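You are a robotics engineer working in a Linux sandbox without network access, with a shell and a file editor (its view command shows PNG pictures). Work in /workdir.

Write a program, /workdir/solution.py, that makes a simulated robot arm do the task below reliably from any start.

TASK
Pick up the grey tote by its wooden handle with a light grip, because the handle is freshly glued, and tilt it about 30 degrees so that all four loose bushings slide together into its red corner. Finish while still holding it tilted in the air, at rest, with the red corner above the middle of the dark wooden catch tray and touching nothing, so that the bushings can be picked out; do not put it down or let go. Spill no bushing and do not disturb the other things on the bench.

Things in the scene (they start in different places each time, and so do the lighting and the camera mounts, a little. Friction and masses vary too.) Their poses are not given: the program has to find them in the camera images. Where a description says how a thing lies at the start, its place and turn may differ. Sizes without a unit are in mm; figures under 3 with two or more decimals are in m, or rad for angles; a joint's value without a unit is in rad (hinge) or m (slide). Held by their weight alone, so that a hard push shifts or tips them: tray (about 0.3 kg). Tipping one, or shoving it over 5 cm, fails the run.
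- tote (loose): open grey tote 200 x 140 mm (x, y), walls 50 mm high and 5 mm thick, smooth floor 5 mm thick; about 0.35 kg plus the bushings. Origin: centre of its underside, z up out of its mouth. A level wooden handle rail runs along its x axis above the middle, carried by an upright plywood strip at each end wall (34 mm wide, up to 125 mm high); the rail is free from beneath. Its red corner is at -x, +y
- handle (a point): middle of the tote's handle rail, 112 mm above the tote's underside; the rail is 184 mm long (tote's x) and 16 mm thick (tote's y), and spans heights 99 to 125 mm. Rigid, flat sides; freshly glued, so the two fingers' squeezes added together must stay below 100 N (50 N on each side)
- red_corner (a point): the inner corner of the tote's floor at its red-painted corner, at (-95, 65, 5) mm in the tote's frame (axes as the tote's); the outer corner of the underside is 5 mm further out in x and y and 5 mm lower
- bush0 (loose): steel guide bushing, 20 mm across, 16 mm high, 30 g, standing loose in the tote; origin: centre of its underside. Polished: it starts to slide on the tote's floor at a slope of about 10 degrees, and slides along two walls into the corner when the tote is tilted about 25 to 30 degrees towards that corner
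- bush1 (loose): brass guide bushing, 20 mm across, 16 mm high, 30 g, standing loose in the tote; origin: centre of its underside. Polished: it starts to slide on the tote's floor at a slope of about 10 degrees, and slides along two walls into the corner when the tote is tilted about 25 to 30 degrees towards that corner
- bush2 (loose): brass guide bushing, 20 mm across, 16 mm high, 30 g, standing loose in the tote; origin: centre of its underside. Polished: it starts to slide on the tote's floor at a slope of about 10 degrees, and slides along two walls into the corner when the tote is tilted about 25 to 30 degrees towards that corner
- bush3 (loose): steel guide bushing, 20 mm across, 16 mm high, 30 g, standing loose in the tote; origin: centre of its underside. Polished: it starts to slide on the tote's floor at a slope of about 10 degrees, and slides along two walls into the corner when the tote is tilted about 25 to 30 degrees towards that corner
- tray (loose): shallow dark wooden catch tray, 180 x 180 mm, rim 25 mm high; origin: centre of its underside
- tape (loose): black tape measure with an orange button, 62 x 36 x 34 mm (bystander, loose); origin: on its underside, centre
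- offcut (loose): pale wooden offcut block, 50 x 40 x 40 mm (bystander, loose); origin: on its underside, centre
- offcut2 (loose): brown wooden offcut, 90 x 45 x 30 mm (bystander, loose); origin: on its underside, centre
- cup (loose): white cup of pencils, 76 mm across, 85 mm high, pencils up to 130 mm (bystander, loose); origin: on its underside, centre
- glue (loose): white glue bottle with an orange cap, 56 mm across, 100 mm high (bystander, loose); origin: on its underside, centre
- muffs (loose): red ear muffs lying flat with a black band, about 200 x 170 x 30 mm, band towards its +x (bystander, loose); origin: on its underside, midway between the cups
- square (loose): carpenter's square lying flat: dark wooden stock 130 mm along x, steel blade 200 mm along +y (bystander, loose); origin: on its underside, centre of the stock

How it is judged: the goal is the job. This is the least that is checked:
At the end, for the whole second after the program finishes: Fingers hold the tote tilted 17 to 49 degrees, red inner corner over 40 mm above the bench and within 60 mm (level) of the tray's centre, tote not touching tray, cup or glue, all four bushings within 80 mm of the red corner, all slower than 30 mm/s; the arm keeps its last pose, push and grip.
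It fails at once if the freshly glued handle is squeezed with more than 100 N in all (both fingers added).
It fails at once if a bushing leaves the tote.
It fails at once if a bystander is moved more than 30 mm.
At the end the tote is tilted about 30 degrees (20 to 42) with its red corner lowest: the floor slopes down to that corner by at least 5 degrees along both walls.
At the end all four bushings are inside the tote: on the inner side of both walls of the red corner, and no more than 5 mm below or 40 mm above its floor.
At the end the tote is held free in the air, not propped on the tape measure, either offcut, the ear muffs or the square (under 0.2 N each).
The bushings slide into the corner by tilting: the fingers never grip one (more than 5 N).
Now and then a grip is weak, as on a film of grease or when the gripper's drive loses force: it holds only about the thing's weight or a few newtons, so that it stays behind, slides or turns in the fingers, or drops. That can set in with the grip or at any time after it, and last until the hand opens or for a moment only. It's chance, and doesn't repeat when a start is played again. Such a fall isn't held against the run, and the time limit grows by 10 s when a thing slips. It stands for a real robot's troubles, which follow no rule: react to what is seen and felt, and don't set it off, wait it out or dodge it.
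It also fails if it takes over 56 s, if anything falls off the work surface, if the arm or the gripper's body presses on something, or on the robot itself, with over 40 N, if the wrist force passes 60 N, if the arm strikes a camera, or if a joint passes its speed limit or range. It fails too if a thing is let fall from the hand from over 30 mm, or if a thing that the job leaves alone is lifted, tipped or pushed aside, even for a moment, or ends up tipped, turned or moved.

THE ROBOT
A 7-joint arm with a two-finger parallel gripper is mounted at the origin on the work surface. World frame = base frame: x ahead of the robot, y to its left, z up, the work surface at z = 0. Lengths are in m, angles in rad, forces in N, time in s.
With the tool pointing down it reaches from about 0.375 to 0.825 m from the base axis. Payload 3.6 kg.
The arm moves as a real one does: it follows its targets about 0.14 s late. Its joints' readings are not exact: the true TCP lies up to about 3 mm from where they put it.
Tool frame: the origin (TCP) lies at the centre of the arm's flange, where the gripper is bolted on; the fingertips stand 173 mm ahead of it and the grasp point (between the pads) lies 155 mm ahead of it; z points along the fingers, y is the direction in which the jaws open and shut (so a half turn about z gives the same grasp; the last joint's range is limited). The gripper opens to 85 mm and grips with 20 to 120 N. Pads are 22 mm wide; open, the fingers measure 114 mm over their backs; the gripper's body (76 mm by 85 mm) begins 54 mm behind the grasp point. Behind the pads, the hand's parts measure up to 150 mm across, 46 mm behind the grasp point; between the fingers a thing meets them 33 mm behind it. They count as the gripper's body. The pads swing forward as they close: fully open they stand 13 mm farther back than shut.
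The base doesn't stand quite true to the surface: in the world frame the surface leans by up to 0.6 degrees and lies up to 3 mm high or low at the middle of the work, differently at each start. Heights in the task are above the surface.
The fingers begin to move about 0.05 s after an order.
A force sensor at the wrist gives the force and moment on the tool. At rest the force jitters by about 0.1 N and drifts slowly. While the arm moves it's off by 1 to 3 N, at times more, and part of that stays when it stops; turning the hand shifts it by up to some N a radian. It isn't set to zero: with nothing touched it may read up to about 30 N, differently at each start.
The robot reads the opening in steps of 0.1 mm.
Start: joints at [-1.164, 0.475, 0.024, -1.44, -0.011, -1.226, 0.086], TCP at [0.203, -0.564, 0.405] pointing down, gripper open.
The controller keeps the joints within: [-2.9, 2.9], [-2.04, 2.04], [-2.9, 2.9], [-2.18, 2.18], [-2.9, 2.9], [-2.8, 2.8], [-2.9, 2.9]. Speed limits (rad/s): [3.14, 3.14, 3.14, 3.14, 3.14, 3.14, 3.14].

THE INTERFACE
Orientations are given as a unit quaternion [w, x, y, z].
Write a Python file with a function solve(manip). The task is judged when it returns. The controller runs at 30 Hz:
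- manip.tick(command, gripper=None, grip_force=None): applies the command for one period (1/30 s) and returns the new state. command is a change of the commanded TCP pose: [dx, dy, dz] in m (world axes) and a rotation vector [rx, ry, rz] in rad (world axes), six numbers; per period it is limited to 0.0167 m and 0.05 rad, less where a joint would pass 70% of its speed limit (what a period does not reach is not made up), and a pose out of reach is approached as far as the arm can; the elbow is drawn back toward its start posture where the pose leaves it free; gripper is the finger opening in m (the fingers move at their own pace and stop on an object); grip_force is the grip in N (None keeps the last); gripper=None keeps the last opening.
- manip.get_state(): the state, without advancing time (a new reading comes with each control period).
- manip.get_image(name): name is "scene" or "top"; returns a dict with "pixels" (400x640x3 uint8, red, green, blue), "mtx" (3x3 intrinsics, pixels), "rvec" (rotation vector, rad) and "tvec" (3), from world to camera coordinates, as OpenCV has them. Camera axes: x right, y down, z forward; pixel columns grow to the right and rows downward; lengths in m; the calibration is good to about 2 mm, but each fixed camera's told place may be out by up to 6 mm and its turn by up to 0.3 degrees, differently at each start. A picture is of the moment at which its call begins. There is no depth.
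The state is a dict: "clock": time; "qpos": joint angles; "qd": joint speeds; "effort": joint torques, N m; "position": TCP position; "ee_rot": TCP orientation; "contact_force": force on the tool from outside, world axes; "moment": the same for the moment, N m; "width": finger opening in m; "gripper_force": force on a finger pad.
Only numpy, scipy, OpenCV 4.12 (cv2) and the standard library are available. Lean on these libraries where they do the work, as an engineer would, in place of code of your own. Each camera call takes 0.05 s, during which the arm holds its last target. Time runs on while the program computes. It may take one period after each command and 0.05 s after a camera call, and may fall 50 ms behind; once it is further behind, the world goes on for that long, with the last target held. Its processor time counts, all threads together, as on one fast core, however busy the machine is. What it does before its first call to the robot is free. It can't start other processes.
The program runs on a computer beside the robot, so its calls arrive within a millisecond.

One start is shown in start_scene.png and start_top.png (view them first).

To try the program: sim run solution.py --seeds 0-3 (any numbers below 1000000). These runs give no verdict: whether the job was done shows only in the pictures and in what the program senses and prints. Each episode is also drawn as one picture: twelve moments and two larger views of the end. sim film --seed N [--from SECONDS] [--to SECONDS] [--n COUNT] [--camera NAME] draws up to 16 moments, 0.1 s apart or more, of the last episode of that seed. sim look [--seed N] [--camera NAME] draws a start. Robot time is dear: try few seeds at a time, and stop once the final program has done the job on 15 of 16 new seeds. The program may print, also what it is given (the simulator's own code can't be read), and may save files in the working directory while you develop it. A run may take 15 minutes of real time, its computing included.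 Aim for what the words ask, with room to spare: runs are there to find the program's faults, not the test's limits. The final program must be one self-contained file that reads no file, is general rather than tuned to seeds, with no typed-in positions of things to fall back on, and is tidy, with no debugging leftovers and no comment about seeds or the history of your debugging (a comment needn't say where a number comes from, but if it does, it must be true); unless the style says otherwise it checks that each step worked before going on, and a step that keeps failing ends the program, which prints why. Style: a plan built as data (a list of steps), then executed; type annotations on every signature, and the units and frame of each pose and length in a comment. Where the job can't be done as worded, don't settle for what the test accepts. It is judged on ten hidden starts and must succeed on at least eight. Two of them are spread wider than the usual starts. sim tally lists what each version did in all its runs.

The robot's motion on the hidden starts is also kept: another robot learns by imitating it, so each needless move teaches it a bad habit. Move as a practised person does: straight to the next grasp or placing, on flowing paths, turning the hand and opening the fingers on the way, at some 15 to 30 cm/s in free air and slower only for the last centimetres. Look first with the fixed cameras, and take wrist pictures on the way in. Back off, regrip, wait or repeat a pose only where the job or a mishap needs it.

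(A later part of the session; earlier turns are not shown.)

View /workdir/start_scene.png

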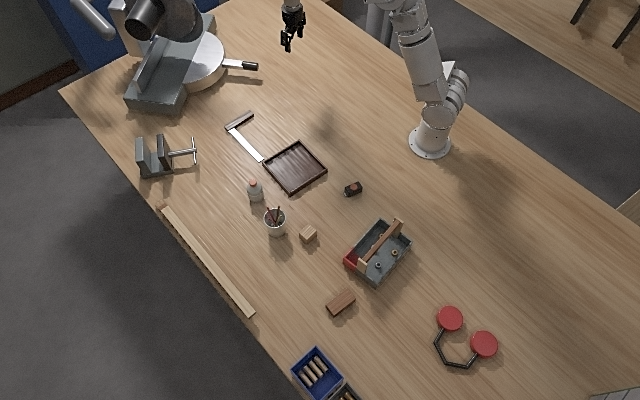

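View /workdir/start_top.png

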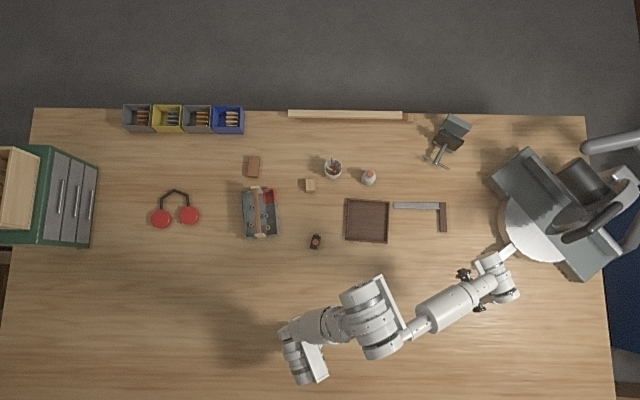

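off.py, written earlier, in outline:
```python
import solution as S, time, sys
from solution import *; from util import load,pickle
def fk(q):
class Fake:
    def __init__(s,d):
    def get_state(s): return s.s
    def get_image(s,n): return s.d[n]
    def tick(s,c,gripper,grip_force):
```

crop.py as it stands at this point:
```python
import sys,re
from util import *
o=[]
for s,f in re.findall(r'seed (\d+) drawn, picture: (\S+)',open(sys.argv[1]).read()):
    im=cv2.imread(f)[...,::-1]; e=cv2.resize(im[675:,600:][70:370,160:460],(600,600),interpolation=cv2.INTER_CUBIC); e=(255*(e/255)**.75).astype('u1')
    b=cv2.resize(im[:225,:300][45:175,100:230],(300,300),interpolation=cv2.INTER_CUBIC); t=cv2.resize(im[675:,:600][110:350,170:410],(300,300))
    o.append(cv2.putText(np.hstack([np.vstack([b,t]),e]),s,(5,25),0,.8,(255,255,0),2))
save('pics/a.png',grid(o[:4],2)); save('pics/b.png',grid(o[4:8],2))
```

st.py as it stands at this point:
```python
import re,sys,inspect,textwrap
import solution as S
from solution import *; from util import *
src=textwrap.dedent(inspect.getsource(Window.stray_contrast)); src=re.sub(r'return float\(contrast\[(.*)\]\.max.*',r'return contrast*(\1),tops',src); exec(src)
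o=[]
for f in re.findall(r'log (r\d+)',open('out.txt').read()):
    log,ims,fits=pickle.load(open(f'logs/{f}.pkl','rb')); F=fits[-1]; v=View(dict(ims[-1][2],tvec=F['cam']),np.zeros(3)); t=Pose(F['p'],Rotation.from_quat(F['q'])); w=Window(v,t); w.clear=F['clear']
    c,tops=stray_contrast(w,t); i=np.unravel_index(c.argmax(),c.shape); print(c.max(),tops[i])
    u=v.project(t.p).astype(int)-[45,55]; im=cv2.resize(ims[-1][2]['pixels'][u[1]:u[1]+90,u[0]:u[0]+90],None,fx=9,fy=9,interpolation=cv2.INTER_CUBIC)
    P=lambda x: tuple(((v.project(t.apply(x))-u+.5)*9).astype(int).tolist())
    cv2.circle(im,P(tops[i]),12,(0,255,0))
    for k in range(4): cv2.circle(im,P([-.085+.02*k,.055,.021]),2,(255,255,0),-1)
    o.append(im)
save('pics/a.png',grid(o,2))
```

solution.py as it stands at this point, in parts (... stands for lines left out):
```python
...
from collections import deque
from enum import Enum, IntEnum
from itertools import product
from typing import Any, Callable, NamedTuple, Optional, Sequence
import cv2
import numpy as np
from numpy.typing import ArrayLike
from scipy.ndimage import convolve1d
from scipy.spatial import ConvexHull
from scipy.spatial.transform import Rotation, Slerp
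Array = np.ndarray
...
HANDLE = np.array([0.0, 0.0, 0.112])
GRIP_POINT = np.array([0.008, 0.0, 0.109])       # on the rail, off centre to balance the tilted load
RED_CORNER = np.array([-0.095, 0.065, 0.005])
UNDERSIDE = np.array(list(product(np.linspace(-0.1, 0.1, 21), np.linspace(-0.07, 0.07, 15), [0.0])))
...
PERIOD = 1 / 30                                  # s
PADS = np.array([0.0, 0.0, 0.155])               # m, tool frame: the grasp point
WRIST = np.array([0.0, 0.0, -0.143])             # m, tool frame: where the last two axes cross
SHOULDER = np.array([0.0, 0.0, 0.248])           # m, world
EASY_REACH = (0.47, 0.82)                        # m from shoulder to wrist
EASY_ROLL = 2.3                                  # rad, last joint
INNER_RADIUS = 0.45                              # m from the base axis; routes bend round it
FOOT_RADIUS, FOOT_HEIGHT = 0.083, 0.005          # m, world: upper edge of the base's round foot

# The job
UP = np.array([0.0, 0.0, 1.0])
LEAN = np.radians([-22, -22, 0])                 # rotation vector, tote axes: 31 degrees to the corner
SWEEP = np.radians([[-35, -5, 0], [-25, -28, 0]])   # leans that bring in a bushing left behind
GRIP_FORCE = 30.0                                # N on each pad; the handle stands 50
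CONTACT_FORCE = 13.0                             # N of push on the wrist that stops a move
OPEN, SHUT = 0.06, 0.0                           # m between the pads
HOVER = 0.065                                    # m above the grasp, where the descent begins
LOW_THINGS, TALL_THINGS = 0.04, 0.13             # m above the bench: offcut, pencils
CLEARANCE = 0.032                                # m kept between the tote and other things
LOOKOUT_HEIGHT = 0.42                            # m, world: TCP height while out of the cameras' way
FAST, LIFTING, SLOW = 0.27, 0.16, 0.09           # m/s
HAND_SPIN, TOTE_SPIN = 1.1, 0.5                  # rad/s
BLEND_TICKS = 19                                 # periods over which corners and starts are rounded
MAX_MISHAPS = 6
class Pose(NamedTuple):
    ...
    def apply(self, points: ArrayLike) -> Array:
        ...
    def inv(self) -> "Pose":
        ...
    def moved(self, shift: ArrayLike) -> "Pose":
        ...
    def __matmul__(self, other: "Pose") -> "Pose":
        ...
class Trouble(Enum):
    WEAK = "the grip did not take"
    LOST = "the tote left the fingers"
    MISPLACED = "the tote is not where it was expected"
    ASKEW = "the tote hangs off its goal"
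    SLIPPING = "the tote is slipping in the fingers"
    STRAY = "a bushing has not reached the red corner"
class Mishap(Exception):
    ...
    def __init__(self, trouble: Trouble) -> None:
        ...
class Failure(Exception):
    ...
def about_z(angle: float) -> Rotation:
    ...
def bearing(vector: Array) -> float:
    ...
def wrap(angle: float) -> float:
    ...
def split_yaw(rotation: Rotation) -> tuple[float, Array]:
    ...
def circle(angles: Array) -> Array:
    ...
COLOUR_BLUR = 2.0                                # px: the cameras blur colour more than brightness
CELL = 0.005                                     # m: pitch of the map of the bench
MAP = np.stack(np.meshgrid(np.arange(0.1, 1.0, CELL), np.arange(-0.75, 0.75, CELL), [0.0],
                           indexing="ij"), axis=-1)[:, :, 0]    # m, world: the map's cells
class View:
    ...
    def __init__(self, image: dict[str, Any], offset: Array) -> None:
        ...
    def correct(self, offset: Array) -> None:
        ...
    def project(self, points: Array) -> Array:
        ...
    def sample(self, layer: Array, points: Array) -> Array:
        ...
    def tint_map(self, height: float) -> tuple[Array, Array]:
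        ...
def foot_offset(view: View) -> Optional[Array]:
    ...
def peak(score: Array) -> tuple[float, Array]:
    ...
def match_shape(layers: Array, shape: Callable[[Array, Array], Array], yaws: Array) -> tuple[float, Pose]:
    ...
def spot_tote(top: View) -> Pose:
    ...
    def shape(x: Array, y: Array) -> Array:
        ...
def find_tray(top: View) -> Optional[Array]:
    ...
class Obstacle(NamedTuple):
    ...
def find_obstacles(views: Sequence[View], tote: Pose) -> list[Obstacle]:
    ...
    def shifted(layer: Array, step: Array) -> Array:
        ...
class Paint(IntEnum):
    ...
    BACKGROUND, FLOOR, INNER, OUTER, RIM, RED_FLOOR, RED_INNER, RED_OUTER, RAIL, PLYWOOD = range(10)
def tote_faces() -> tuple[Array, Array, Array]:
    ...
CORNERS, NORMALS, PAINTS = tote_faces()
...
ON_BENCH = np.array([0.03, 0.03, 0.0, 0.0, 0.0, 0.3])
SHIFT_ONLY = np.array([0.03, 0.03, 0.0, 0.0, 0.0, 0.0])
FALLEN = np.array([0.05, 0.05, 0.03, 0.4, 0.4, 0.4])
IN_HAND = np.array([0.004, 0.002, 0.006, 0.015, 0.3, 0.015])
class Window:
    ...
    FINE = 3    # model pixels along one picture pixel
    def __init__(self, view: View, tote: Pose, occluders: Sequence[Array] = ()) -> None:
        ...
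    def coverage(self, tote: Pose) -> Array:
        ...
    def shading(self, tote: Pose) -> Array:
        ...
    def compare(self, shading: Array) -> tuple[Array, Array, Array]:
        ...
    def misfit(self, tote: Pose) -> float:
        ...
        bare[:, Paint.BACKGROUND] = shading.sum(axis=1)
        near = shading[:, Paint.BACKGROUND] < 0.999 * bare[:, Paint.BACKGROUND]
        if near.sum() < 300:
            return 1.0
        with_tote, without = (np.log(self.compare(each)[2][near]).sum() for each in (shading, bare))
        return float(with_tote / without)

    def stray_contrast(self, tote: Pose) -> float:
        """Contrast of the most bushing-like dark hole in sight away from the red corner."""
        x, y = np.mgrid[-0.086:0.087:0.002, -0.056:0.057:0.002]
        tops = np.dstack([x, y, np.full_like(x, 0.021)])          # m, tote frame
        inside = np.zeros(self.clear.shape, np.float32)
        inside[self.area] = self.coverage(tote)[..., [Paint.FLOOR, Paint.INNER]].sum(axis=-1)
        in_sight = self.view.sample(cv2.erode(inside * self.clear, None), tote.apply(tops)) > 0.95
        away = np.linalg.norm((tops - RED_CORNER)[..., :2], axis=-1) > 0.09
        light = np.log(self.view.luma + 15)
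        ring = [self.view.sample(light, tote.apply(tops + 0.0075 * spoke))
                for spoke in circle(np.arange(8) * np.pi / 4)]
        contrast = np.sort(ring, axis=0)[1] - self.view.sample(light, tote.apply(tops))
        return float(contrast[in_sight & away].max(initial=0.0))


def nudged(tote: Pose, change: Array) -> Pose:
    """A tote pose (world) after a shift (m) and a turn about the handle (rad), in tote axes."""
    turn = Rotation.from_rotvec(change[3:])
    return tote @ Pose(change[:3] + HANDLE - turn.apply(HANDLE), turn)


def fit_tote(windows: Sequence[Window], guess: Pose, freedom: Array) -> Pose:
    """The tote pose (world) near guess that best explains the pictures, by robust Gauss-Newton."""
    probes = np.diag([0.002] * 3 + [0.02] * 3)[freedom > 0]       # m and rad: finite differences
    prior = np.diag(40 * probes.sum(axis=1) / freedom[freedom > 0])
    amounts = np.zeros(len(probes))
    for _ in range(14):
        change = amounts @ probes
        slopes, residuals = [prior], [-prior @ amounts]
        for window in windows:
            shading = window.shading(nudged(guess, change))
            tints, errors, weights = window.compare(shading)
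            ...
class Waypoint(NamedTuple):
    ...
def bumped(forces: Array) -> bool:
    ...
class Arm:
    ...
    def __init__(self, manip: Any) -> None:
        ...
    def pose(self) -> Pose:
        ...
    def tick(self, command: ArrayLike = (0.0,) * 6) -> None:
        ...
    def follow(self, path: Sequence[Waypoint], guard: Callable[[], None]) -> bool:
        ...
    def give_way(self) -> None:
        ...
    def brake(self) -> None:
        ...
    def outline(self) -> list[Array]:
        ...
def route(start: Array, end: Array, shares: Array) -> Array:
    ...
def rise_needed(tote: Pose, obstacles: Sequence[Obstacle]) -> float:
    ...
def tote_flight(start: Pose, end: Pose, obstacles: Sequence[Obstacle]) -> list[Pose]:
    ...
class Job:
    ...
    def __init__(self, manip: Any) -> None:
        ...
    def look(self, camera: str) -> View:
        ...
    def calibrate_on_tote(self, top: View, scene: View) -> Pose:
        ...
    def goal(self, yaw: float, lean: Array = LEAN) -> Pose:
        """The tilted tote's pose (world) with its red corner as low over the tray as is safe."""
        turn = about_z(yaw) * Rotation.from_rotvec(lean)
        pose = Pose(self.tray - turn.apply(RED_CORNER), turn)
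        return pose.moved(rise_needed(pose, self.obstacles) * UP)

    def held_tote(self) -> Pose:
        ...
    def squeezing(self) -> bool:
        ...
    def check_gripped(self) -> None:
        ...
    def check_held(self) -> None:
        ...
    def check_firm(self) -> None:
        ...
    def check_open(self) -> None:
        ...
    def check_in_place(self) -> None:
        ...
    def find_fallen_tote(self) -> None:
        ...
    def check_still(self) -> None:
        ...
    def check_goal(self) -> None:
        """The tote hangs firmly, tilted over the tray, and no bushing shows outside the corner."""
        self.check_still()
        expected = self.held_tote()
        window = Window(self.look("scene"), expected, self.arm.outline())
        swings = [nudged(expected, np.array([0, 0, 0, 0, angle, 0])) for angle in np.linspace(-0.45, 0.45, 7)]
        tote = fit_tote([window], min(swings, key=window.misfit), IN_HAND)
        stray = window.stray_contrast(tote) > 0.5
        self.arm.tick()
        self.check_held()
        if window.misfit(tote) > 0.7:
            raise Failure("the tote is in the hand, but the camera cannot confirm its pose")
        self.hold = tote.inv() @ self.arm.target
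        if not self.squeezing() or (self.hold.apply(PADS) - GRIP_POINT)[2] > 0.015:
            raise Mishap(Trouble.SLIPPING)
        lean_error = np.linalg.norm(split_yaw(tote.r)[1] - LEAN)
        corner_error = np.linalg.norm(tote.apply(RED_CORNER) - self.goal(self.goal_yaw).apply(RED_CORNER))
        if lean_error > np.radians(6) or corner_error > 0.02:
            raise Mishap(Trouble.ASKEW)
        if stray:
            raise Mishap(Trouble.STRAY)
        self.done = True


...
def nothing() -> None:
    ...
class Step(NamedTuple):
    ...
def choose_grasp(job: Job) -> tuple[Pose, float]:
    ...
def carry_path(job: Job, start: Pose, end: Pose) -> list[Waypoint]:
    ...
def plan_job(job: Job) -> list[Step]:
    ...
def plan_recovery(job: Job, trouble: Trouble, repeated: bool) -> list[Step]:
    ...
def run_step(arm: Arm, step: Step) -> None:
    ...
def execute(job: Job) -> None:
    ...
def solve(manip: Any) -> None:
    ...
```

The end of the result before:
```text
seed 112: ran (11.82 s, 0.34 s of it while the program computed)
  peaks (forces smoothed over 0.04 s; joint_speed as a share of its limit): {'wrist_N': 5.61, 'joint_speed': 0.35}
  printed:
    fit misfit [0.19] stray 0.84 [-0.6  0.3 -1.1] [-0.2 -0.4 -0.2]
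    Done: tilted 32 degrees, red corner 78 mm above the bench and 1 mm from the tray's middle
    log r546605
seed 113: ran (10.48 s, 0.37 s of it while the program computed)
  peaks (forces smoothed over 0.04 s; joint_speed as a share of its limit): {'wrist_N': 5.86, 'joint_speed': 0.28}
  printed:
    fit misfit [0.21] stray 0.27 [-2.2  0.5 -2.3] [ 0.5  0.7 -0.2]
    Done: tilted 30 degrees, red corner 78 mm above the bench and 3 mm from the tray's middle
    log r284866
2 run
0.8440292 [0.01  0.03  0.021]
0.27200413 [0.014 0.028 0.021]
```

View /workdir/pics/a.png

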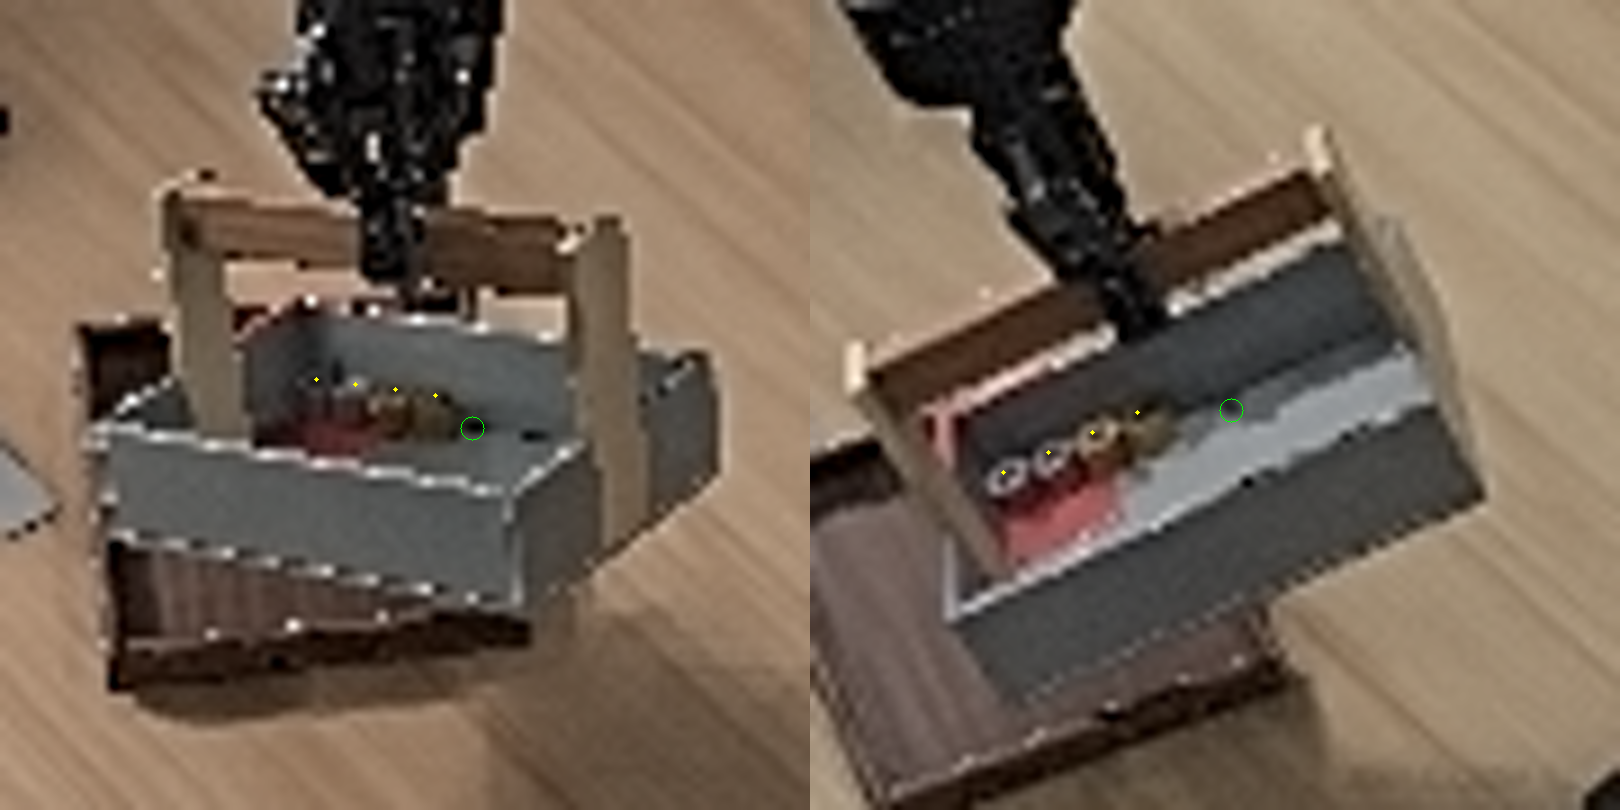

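```bash
cd /workdir; python3 - <<'E'
s=open('solution.py').read()
a=s.index('    def stray_contrast'); b=s.index('def nudged')
s=s[:a]+'''    def stray_contrast(self, tote: Pose) -> float:
        """Contrast of the clearest bushing in sight away from the red corner, for a tote pose (world).

        A bushing shows as a dark hole in a rim that, unlike a shadow's, is bright or brassy.
        """
        def ring(layer: Array, radius: float) -> Array:
            """The layer's values, sorted, on a circle of radius (m) round each possible bushing."""
            spokes = circle(np.arange(8) * np.pi / 4)
            return np.sort([self.view.sample(layer, tote.apply(tops + radius * spoke)) for spoke in spokes], axis=0)

        x, y = np.mgrid[-0.086:0.087:0.002, -0.056:0.057:0.002]
        tops = np.dstack([x, y, np.full_like(x, 0.021)])          # m, tote frame
        grey = np.zeros(self.clear.shape, np.float32)
        grey[self.area] = self.coverage(tote)[..., [Paint.FLOOR, Paint.INNER]].sum(axis=-1)
        sector = RED_CORNER + np.vstack([np.zeros(3), 0.085 * circle(np.linspace(-np.pi / 2, 0, 7))])
        gathered = self.view.project(tote.apply(np.vstack([sector, sector + 0.016 * UP])))
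        cv2.fillConvexPoly(grey, cv2.convexHull(np.int32(gathered.round())), 0)
        in_sight = self.view.sample(cv2.erode(grey * self.clear, None), tote.apply(tops)) > 0.95
        light, warmth = np.log(self.view.luma + 15), self.view.tint[..., 0].copy()
        rim = ring(light, 0.0075)
        bright = np.median(rim, axis=0) - ring(light, 0.016)[5] > 0.1
        brassy = ring(warmth, 0.004).mean(axis=0) - ring(warmth, 0.02)[5] > 0.08
        contrast = rim[1] - self.view.sample(light, tote.apply(tops))
        return float(contrast[in_sight & (bright | brassy)].max(initial=0.0))


'''+s[b:]
open('solution.py','w').write(s)
E
cat > st2.py <<'E'
from off import *
import glob,re,inspect,textwrap
src=textwrap.dedent(inspect.getsource(Window.stray_contrast)); src=re.sub(r'return float\(contrast\[(.*)\]\.max.*',r'return contrast*(\1)',src); exec(src)
r=[];n=[]
for s in range(24):
    j=Job(Fake(load(s))); c=stray_contrast(Window(j.look('scene'),j.home),j.home); r.append(c.max()); n.append(cv2.connectedComponents(cv2.dilate(np.uint8(c>.5),np.ones((8,8))))[0]-1)
print('starts',np.array(r).round(2),n)
for f in sorted(glob.glob('logs/r*.pkl')):
    log,ims,fits=pickle.load(open(f,'rb')); j=Job(Fake(dict(state=ims[0][1],top=ims[0][2],scene=ims[1][2]))); v=View(ims[-1][2],j.offsets['scene'])
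    _,rv,tv=cv2.solvePnP(CORNERS.reshape(-1,3),fits[-1]['uv'].reshape(-1,2),v.matrix,None); t=v.camera.inv()@Pose(tv.ravel(),Rotation.from_rotvec(rv.ravel()))
    j.arm.state=ims[-1][1]; w=Window(v,t,j.arm.outline()); rng=np.random.default_rng(0)
    print(f,'%.2f'%w.stray_contrast(t),'jittered %.2f'%max(w.stray_contrast(t.moved(rng.normal(0,.001,3))) for _ in range(10)))
E
OPENBLAS_NUM_THREADS=1 python3 st2.py
```

```text
starts [0.82 0.74 1.05 0.78 0.65 0.87 0.84 0.74 0.84 0.95 0.78 0.92 0.75 1.13 0.45 1.04 0.73 1.05 0.75 1.22 0.86 0.86 0.47 0.78] [1, 2, 2, 1, 1, 1, 2, 4, 3, 4, 1, 2, 3, 1, 0, 1, 1, 1, 2, 2, 2, 1, 0, 1]
logs/r284866.pkl 0.00 jittered 0.00
logs/r361650.pkl 0.00 jittered 0.00
logs/r401150.pkl 0.00 jittered 0.00
logs/r488824.pkl 0.00 jittered 0.00
logs/r489105.pkl 0.17 jittered 0.17
logs/r508587.pkl 0.00 jittered 0.01
logs/r531048.pkl 0.00 jittered 0.00
logs/r546605.pkl 0.00 jittered 0.00
logs/r694526.pkl 0.00 jittered 0.00
logs/r721638.pkl 0.00 jittered 0.00
logs/r775128.pkl 0.00 jittered 0.00
logs/r828603.pkl 0.00 jittered 0.00
```

```bash
cd /workdir; python3 - <<'E'
s=open('solution.py').read()
def rep(a,b):
    global s
    assert s.count(a)==1,a
    s=s.replace(a,b)
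rep("stray_contrast(tote) > 0.5","stray_contrast(tote) > 0.4")
rep('''        """The tilted tote's pose (world) with its red corner as low over the tray as is safe."""''','''        """The tote's pose (world) at a yaw and lean (rad), red corner as low over the tray as is safe."""''')
rep("# rotation vector, tote axes: 31 degrees to the corner","# rad, rotation vector in tote axes: 31 degrees in all")
rep("# leans that bring","# rad: leans that bring")
open('solution.py','w').write(s)
import ast
for n in ast.walk(ast.parse(s)):
    if isinstance(n,ast.FunctionDef) and (n.returns is None or any(a.annotation is None and a.arg!='self' for a in n.args.args)): print('unannotated',n.name)
import re
for name in set(re.findall(r'^([A-Z_]+) =',s,re.M))|set(re.findall(r'def (\w+)',s)):
    if len(re.findall(r'\b'+name+r'\b',s))<2: print('used once',name)
E
sed -n '20,56p' solution.py; sim run solution.py --seeds 200-207 | tee out.txt | grep -v drawn; python3 crop.py out.txt
```

View /workdir/pics/a.png

View /workdir/pics/b.png

```text
used once __matmul__
from scipy.spatial import ConvexHull
from scipy.spatial.transform import Rotation, Slerp

Array = np.ndarray

# The tote (m, tote frame)
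HANDLE = np.array([0.0, 0.0, 0.112])
GRIP_POINT = np.array([0.008, 0.0, 0.109])       # on the rail, off centre to balance the tilted load
RED_CORNER = np.array([-0.095, 0.065, 0.005])
UNDERSIDE = np.array(list(product(np.linspace(-0.1, 0.1, 21), np.linspace(-0.07, 0.07, 15), [0.0])))

# The robot
PERIOD = 1 / 30                                  # s
PADS = np.array([0.0, 0.0, 0.155])               # m, tool frame: the grasp point
WRIST = np.array([0.0, 0.0, -0.143])             # m, tool frame: where the last two axes cross
SHOULDER = np.array([0.0, 0.0, 0.248])           # m, world
EASY_REACH = (0.47, 0.82)                        # m from shoulder to wrist
EASY_ROLL = 2.3                                  # rad, last joint
INNER_RADIUS = 0.45                              # m from the base axis; routes bend round it
FOOT_RADIUS, FOOT_HEIGHT = 0.083, 0.005          # m, world: upper edge of the base's round foot

# The job
UP = np.array([0.0, 0.0, 1.0])
LEAN = np.radians([-22, -22, 0])                 # rad, rotation vector in tote axes: 31 degrees in all
SWEEP = np.radians([[-35, -5, 0], [-25, -28, 0]])   # rad: leans that bring in a bushing left behind
GRIP_FORCE = 30.0                                # N on each pad; the handle stands 50
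CONTACT_FORCE = 13.0                             # N of push on the wrist that stops a move
OPEN, SHUT = 0.06, 0.0                           # m between the pads
HOVER = 0.065                                    # m above the grasp, where the descent begins
LOW_THINGS, TALL_THINGS = 0.04, 0.13             # m above the bench: offcut, pencils
CLEARANCE = 0.032                                # m kept between the tote and other things
LOOKOUT_HEIGHT = 0.42                            # m, world: TCP height while out of the cameras' way
FAST, LIFTING, SLOW = 0.27, 0.16, 0.09           # m/s
HAND_SPIN, TOTE_SPIN = 1.1, 0.5                  # rad/s
BLEND_TICKS = 19                                 # periods over which corners and starts are rounded
MAX_MISHAPS = 6

seed 200: ran (10.56 s, 0.21 s of it while the program computed)
  peaks (forces smoothed over 0.04 s; joint_speed as a share of its limit): {'wrist_N': 6.47, 'joint_speed': 0.26}
  printed:
    Done: tilted 32 degrees, red corner 83 mm above the bench and 7 mm from the tray's middle
seed 201: ran (11.61 s, 0.26 s of it while the program computed)
  peaks (forces smoothed over 0.04 s; joint_speed as a share of its limit): {'wrist_N': 5.34, 'joint_speed': 0.22}
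  printed:
    Done: tilted 32 degrees, red corner 82 mm above the bench and 3 mm from the tray's middle
seed 202: ran (11.29 s, 0.21 s of it while the program computed)
  peaks (forces smoothed over 0.04 s; joint_speed as a share of its limit): {'wrist_N': 5.8, 'joint_speed': 0.2}
  printed:
    Done: tilted 31 degrees, red corner 83 mm above the bench and 4 mm from the tray's middle
seed 203: ran (10.37 s, 0.29 s of it while the program computed)
  peaks (forces smoothed over 0.04 s; joint_speed as a share of its limit): {'wrist_N': 5.59, 'joint_speed': 0.32}
  printed:
    Done: tilted 31 degrees, red corner 76 mm above the bench and 3 mm from the tray's middle
seed 204: ran (11.63 s, 0.25 s of it while the program computed)
  peaks (forces smoothed over 0.04 s; joint_speed as a share of its limit): {'wrist_N': 5.22, 'joint_speed': 0.47}
  printed:
    Done: tilted 32 degrees, red corner 79 mm above the bench and 0 mm from the tray's middle
seed 205: ran (10.85 s, 0.2 s of it while the program computed)
  peaks (forces smoothed over 0.04 s; joint_speed as a share of its limit): {'wrist_N': 5.66, 'joint_speed': 0.27}
  printed:
    Done: tilted 31 degrees, red corner 79 mm above the bench and 4 mm from the tray's middle
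seed 206: ran (14.17 s, 0.28 s of it while the program computed)
  peaks (forces smoothed over 0.04 s; joint_speed as a share of its limit): {'wrist_N': 6.11, 'joint_speed': 0.29}
  printed:
    6.5 s, lift, carry and tilt: the tote left the fingers
    Done: tilted 31 degrees, red corner 75 mm above the bench and 3 mm from the tray's middle
seed 207: ran (10.06 s, 0.28 s of it while the program computed)
  peaks (forces smoothed over 0.04 s; joint_speed as a share of its limit): {'wrist_N': 5.16, 'joint_speed': 0.31}
  printed:
    Done: tilted 31 degrees, red corner 81 mm above the bench and 2 mm from the tray's middle
8 run
```

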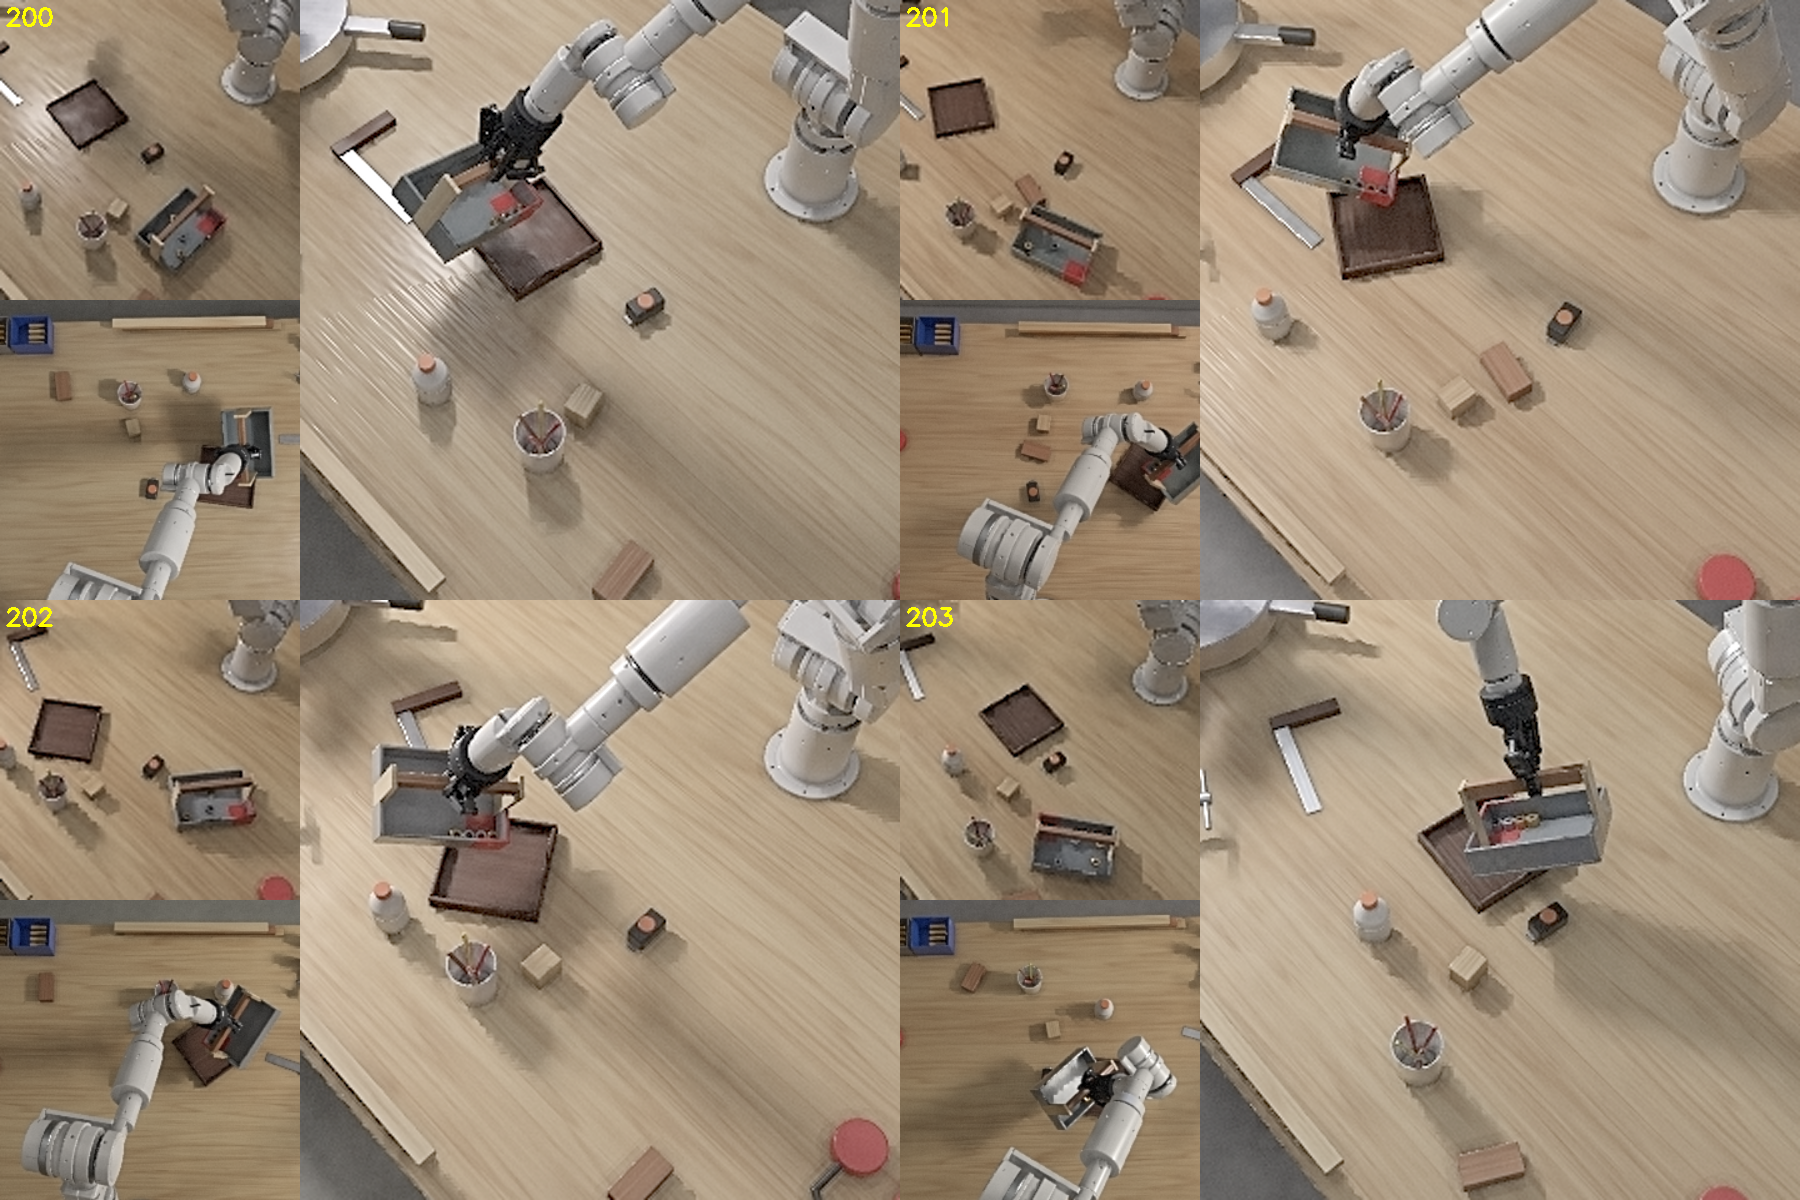

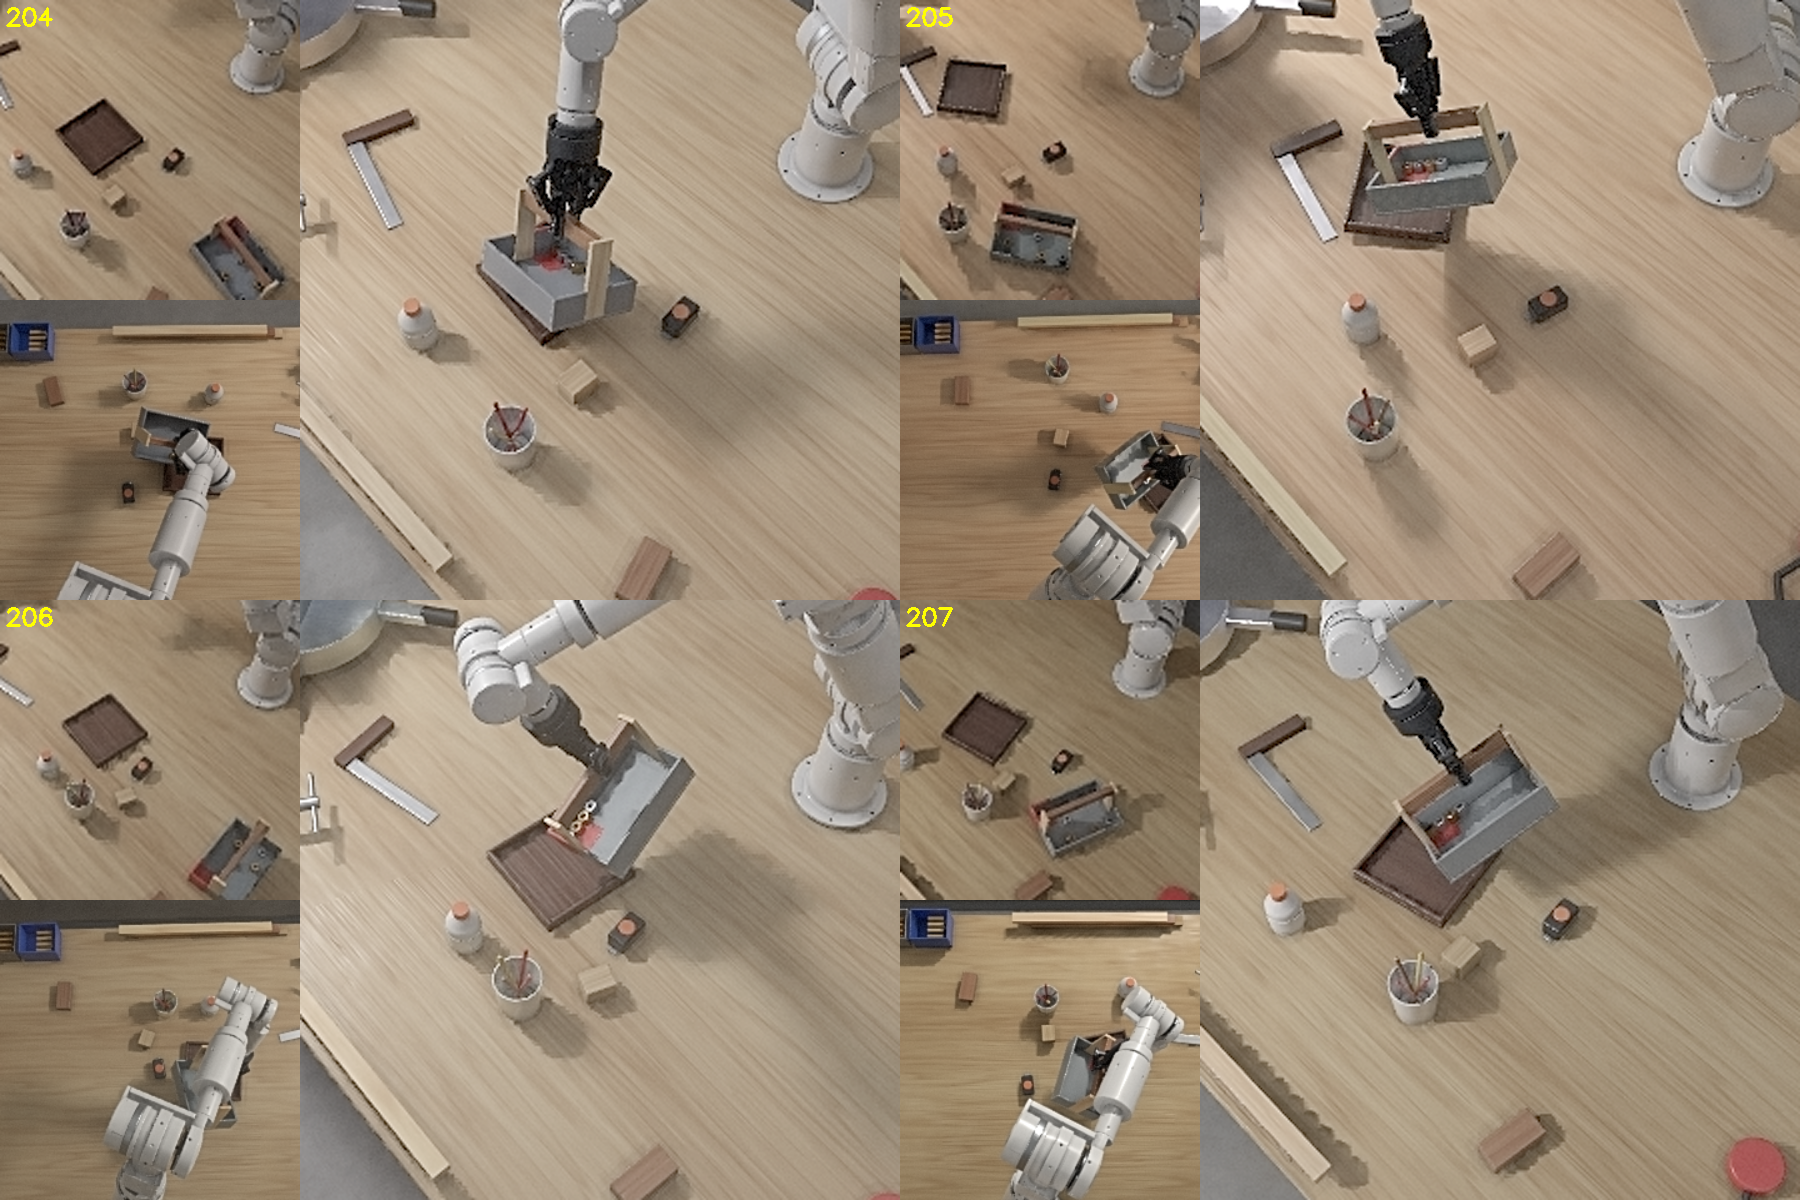

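```bash
cd /workdir; sim run solution.py --seeds 208-215 | tee out.txt | grep -v drawn; python3 crop.py out.txt; sim tally
```

View /workdir/pics/a.png

View /workdir/pics/b.png

```text
seed 208: ran (11.1 s, 0.22 s of it while the program computed)
  peaks (forces smoothed over 0.04 s; joint_speed as a share of its limit): {'wrist_N': 6.15, 'joint_speed': 0.21}
  printed:
    Done: tilted 31 degrees, red corner 84 mm above the bench and 4 mm from the tray's middle
seed 209: ran (9.2 s, 0.25 s of it while the program computed)
  peaks (forces smoothed over 0.04 s; joint_speed as a share of its limit): {'wrist_N': 6.28, 'joint_speed': 0.3}
  printed:
    Done: tilted 31 degrees, red corner 82 mm above the bench and 3 mm from the tray's middle
seed 210: ran (10.72 s, 0.3 s of it while the program computed)
  peaks (forces smoothed over 0.04 s; joint_speed as a share of its limit): {'wrist_N': 5.8, 'joint_speed': 0.17}
  printed:
    Done: tilted 30 degrees, red corner 80 mm above the bench and 5 mm from the tray's middle
seed 211: ran (10.87 s, 0.23 s of it while the program computed)
  peaks (forces smoothed over 0.04 s; joint_speed as a share of its limit): {'wrist_N': 6.53, 'joint_speed': 0.41}
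  printed:
    Done: tilted 31 degrees, red corner 81 mm above the bench and 1 mm from the tray's middle
seed 212: ran (9.89 s, 0.31 s of it while the program computed)
  peaks (forces smoothed over 0.04 s; joint_speed as a share of its limit): {'wrist_N': 6.1, 'joint_speed': 0.24}
  printed:
    Done: tilted 30 degrees, red corner 82 mm above the bench and 5 mm from the tray's middle
seed 213: ran (40.59 s, 0.89 s of it while the program computed)
  peaks (forces smoothed over 0.04 s; joint_speed as a share of its limit): {'wrist_N': 28.3, 'joint_speed': 0.26}
  printed:
    8.1 s, lift, carry and tilt: the tote hangs off its goal
    9.9 s, correct the pose: the tote hangs off its goal
    18.6 s, lift, carry and tilt: the tote hangs off its goal
    22.5 s, open the fingers: the tote is not where it was expected
    33.7 s, lift, carry and tilt: the tote hangs off its goal
    35.5 s, correct the pose: the tote hangs off its goal
    39.2 s, open the fingers: the tote is not where it was expected
    Stopped: too many mishaps, the last in 'open the fingers': the tote is not where it was expected
seed 214: ran (11.72 s, 0.23 s of it while the program computed)
  peaks (forces smoothed over 0.04 s; joint_speed as a share of its limit): {'wrist_N': 5.15, 'joint_speed': 0.18}
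  printed:
    Done: tilted 32 degrees, red corner 83 mm above the bench and 5 mm from the tray's middle
seed 215: ran (11.22 s, 0.21 s of it while the program computed)
  peaks (forces smoothed over 0.04 s; joint_speed as a share of its limit): {'wrist_N': 5.43, 'joint_speed': 0.2}
  printed:
    Done: tilted 31 degrees, red corner 80 mm above the bench and 3 mm from the tray's middle
8 run
version 1, capture.py: 2 runs, on seeds 0-1; peak wrist force 0 N, highest fall 0 mm, largest shift of a thing to be left alone 0 mm
version 2, capture.py: 22 runs, on seeds 2-23; peak wrist force 0 N, highest fall 0 mm, largest shift of a thing to be left alone 0 mm
version 3, exp.py: 2 runs, on seeds 0-1; peak wrist force 6 N, highest fall 2 mm, largest shift of a thing to be left alone 0 mm
version 4, dev.py: 6 runs, on seeds 2-7; peak wrist force 6 N, highest fall 5 mm, largest shift of a thing to be left alone 0 mm
version 5, fault.py: 1 runs, on seeds 8; peak wrist force 9 N, highest fall 45 mm, largest shift of a thing to be left alone 4 mm
version 6, fault.py: 1 runs, on seeds 9; peak wrist force 6 N, highest fall 51 mm, largest shift of a thing to be left alone 1 mm
version 7, fault.py: 1 runs, on seeds 10; peak wrist force 9 N, highest fall 8 mm, largest shift of a thing to be left alone 0 mm
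version 8, fault.py: 1 runs, on seeds 11; peak wrist force 6 N, highest fall 3 mm, largest shift of a thing to be left alone 0 mm
version 9, solution.py: 16 runs, on seeds 100-115; peak wrist force 7 N, highest fall 4 mm, largest shift of a thing to be left alone 0 mm
version 10, dev.py: 2 runs, on seeds 112-113; peak wrist force 6 N, highest fall 2 mm, largest shift of a thing to be left alone 0 mm
version 11, solution.py as it stands: 16 runs, on seeds 200-215; peak wrist force 28 N, highest fall 4 mm, largest shift of a thing to be left alone 0 mm
```

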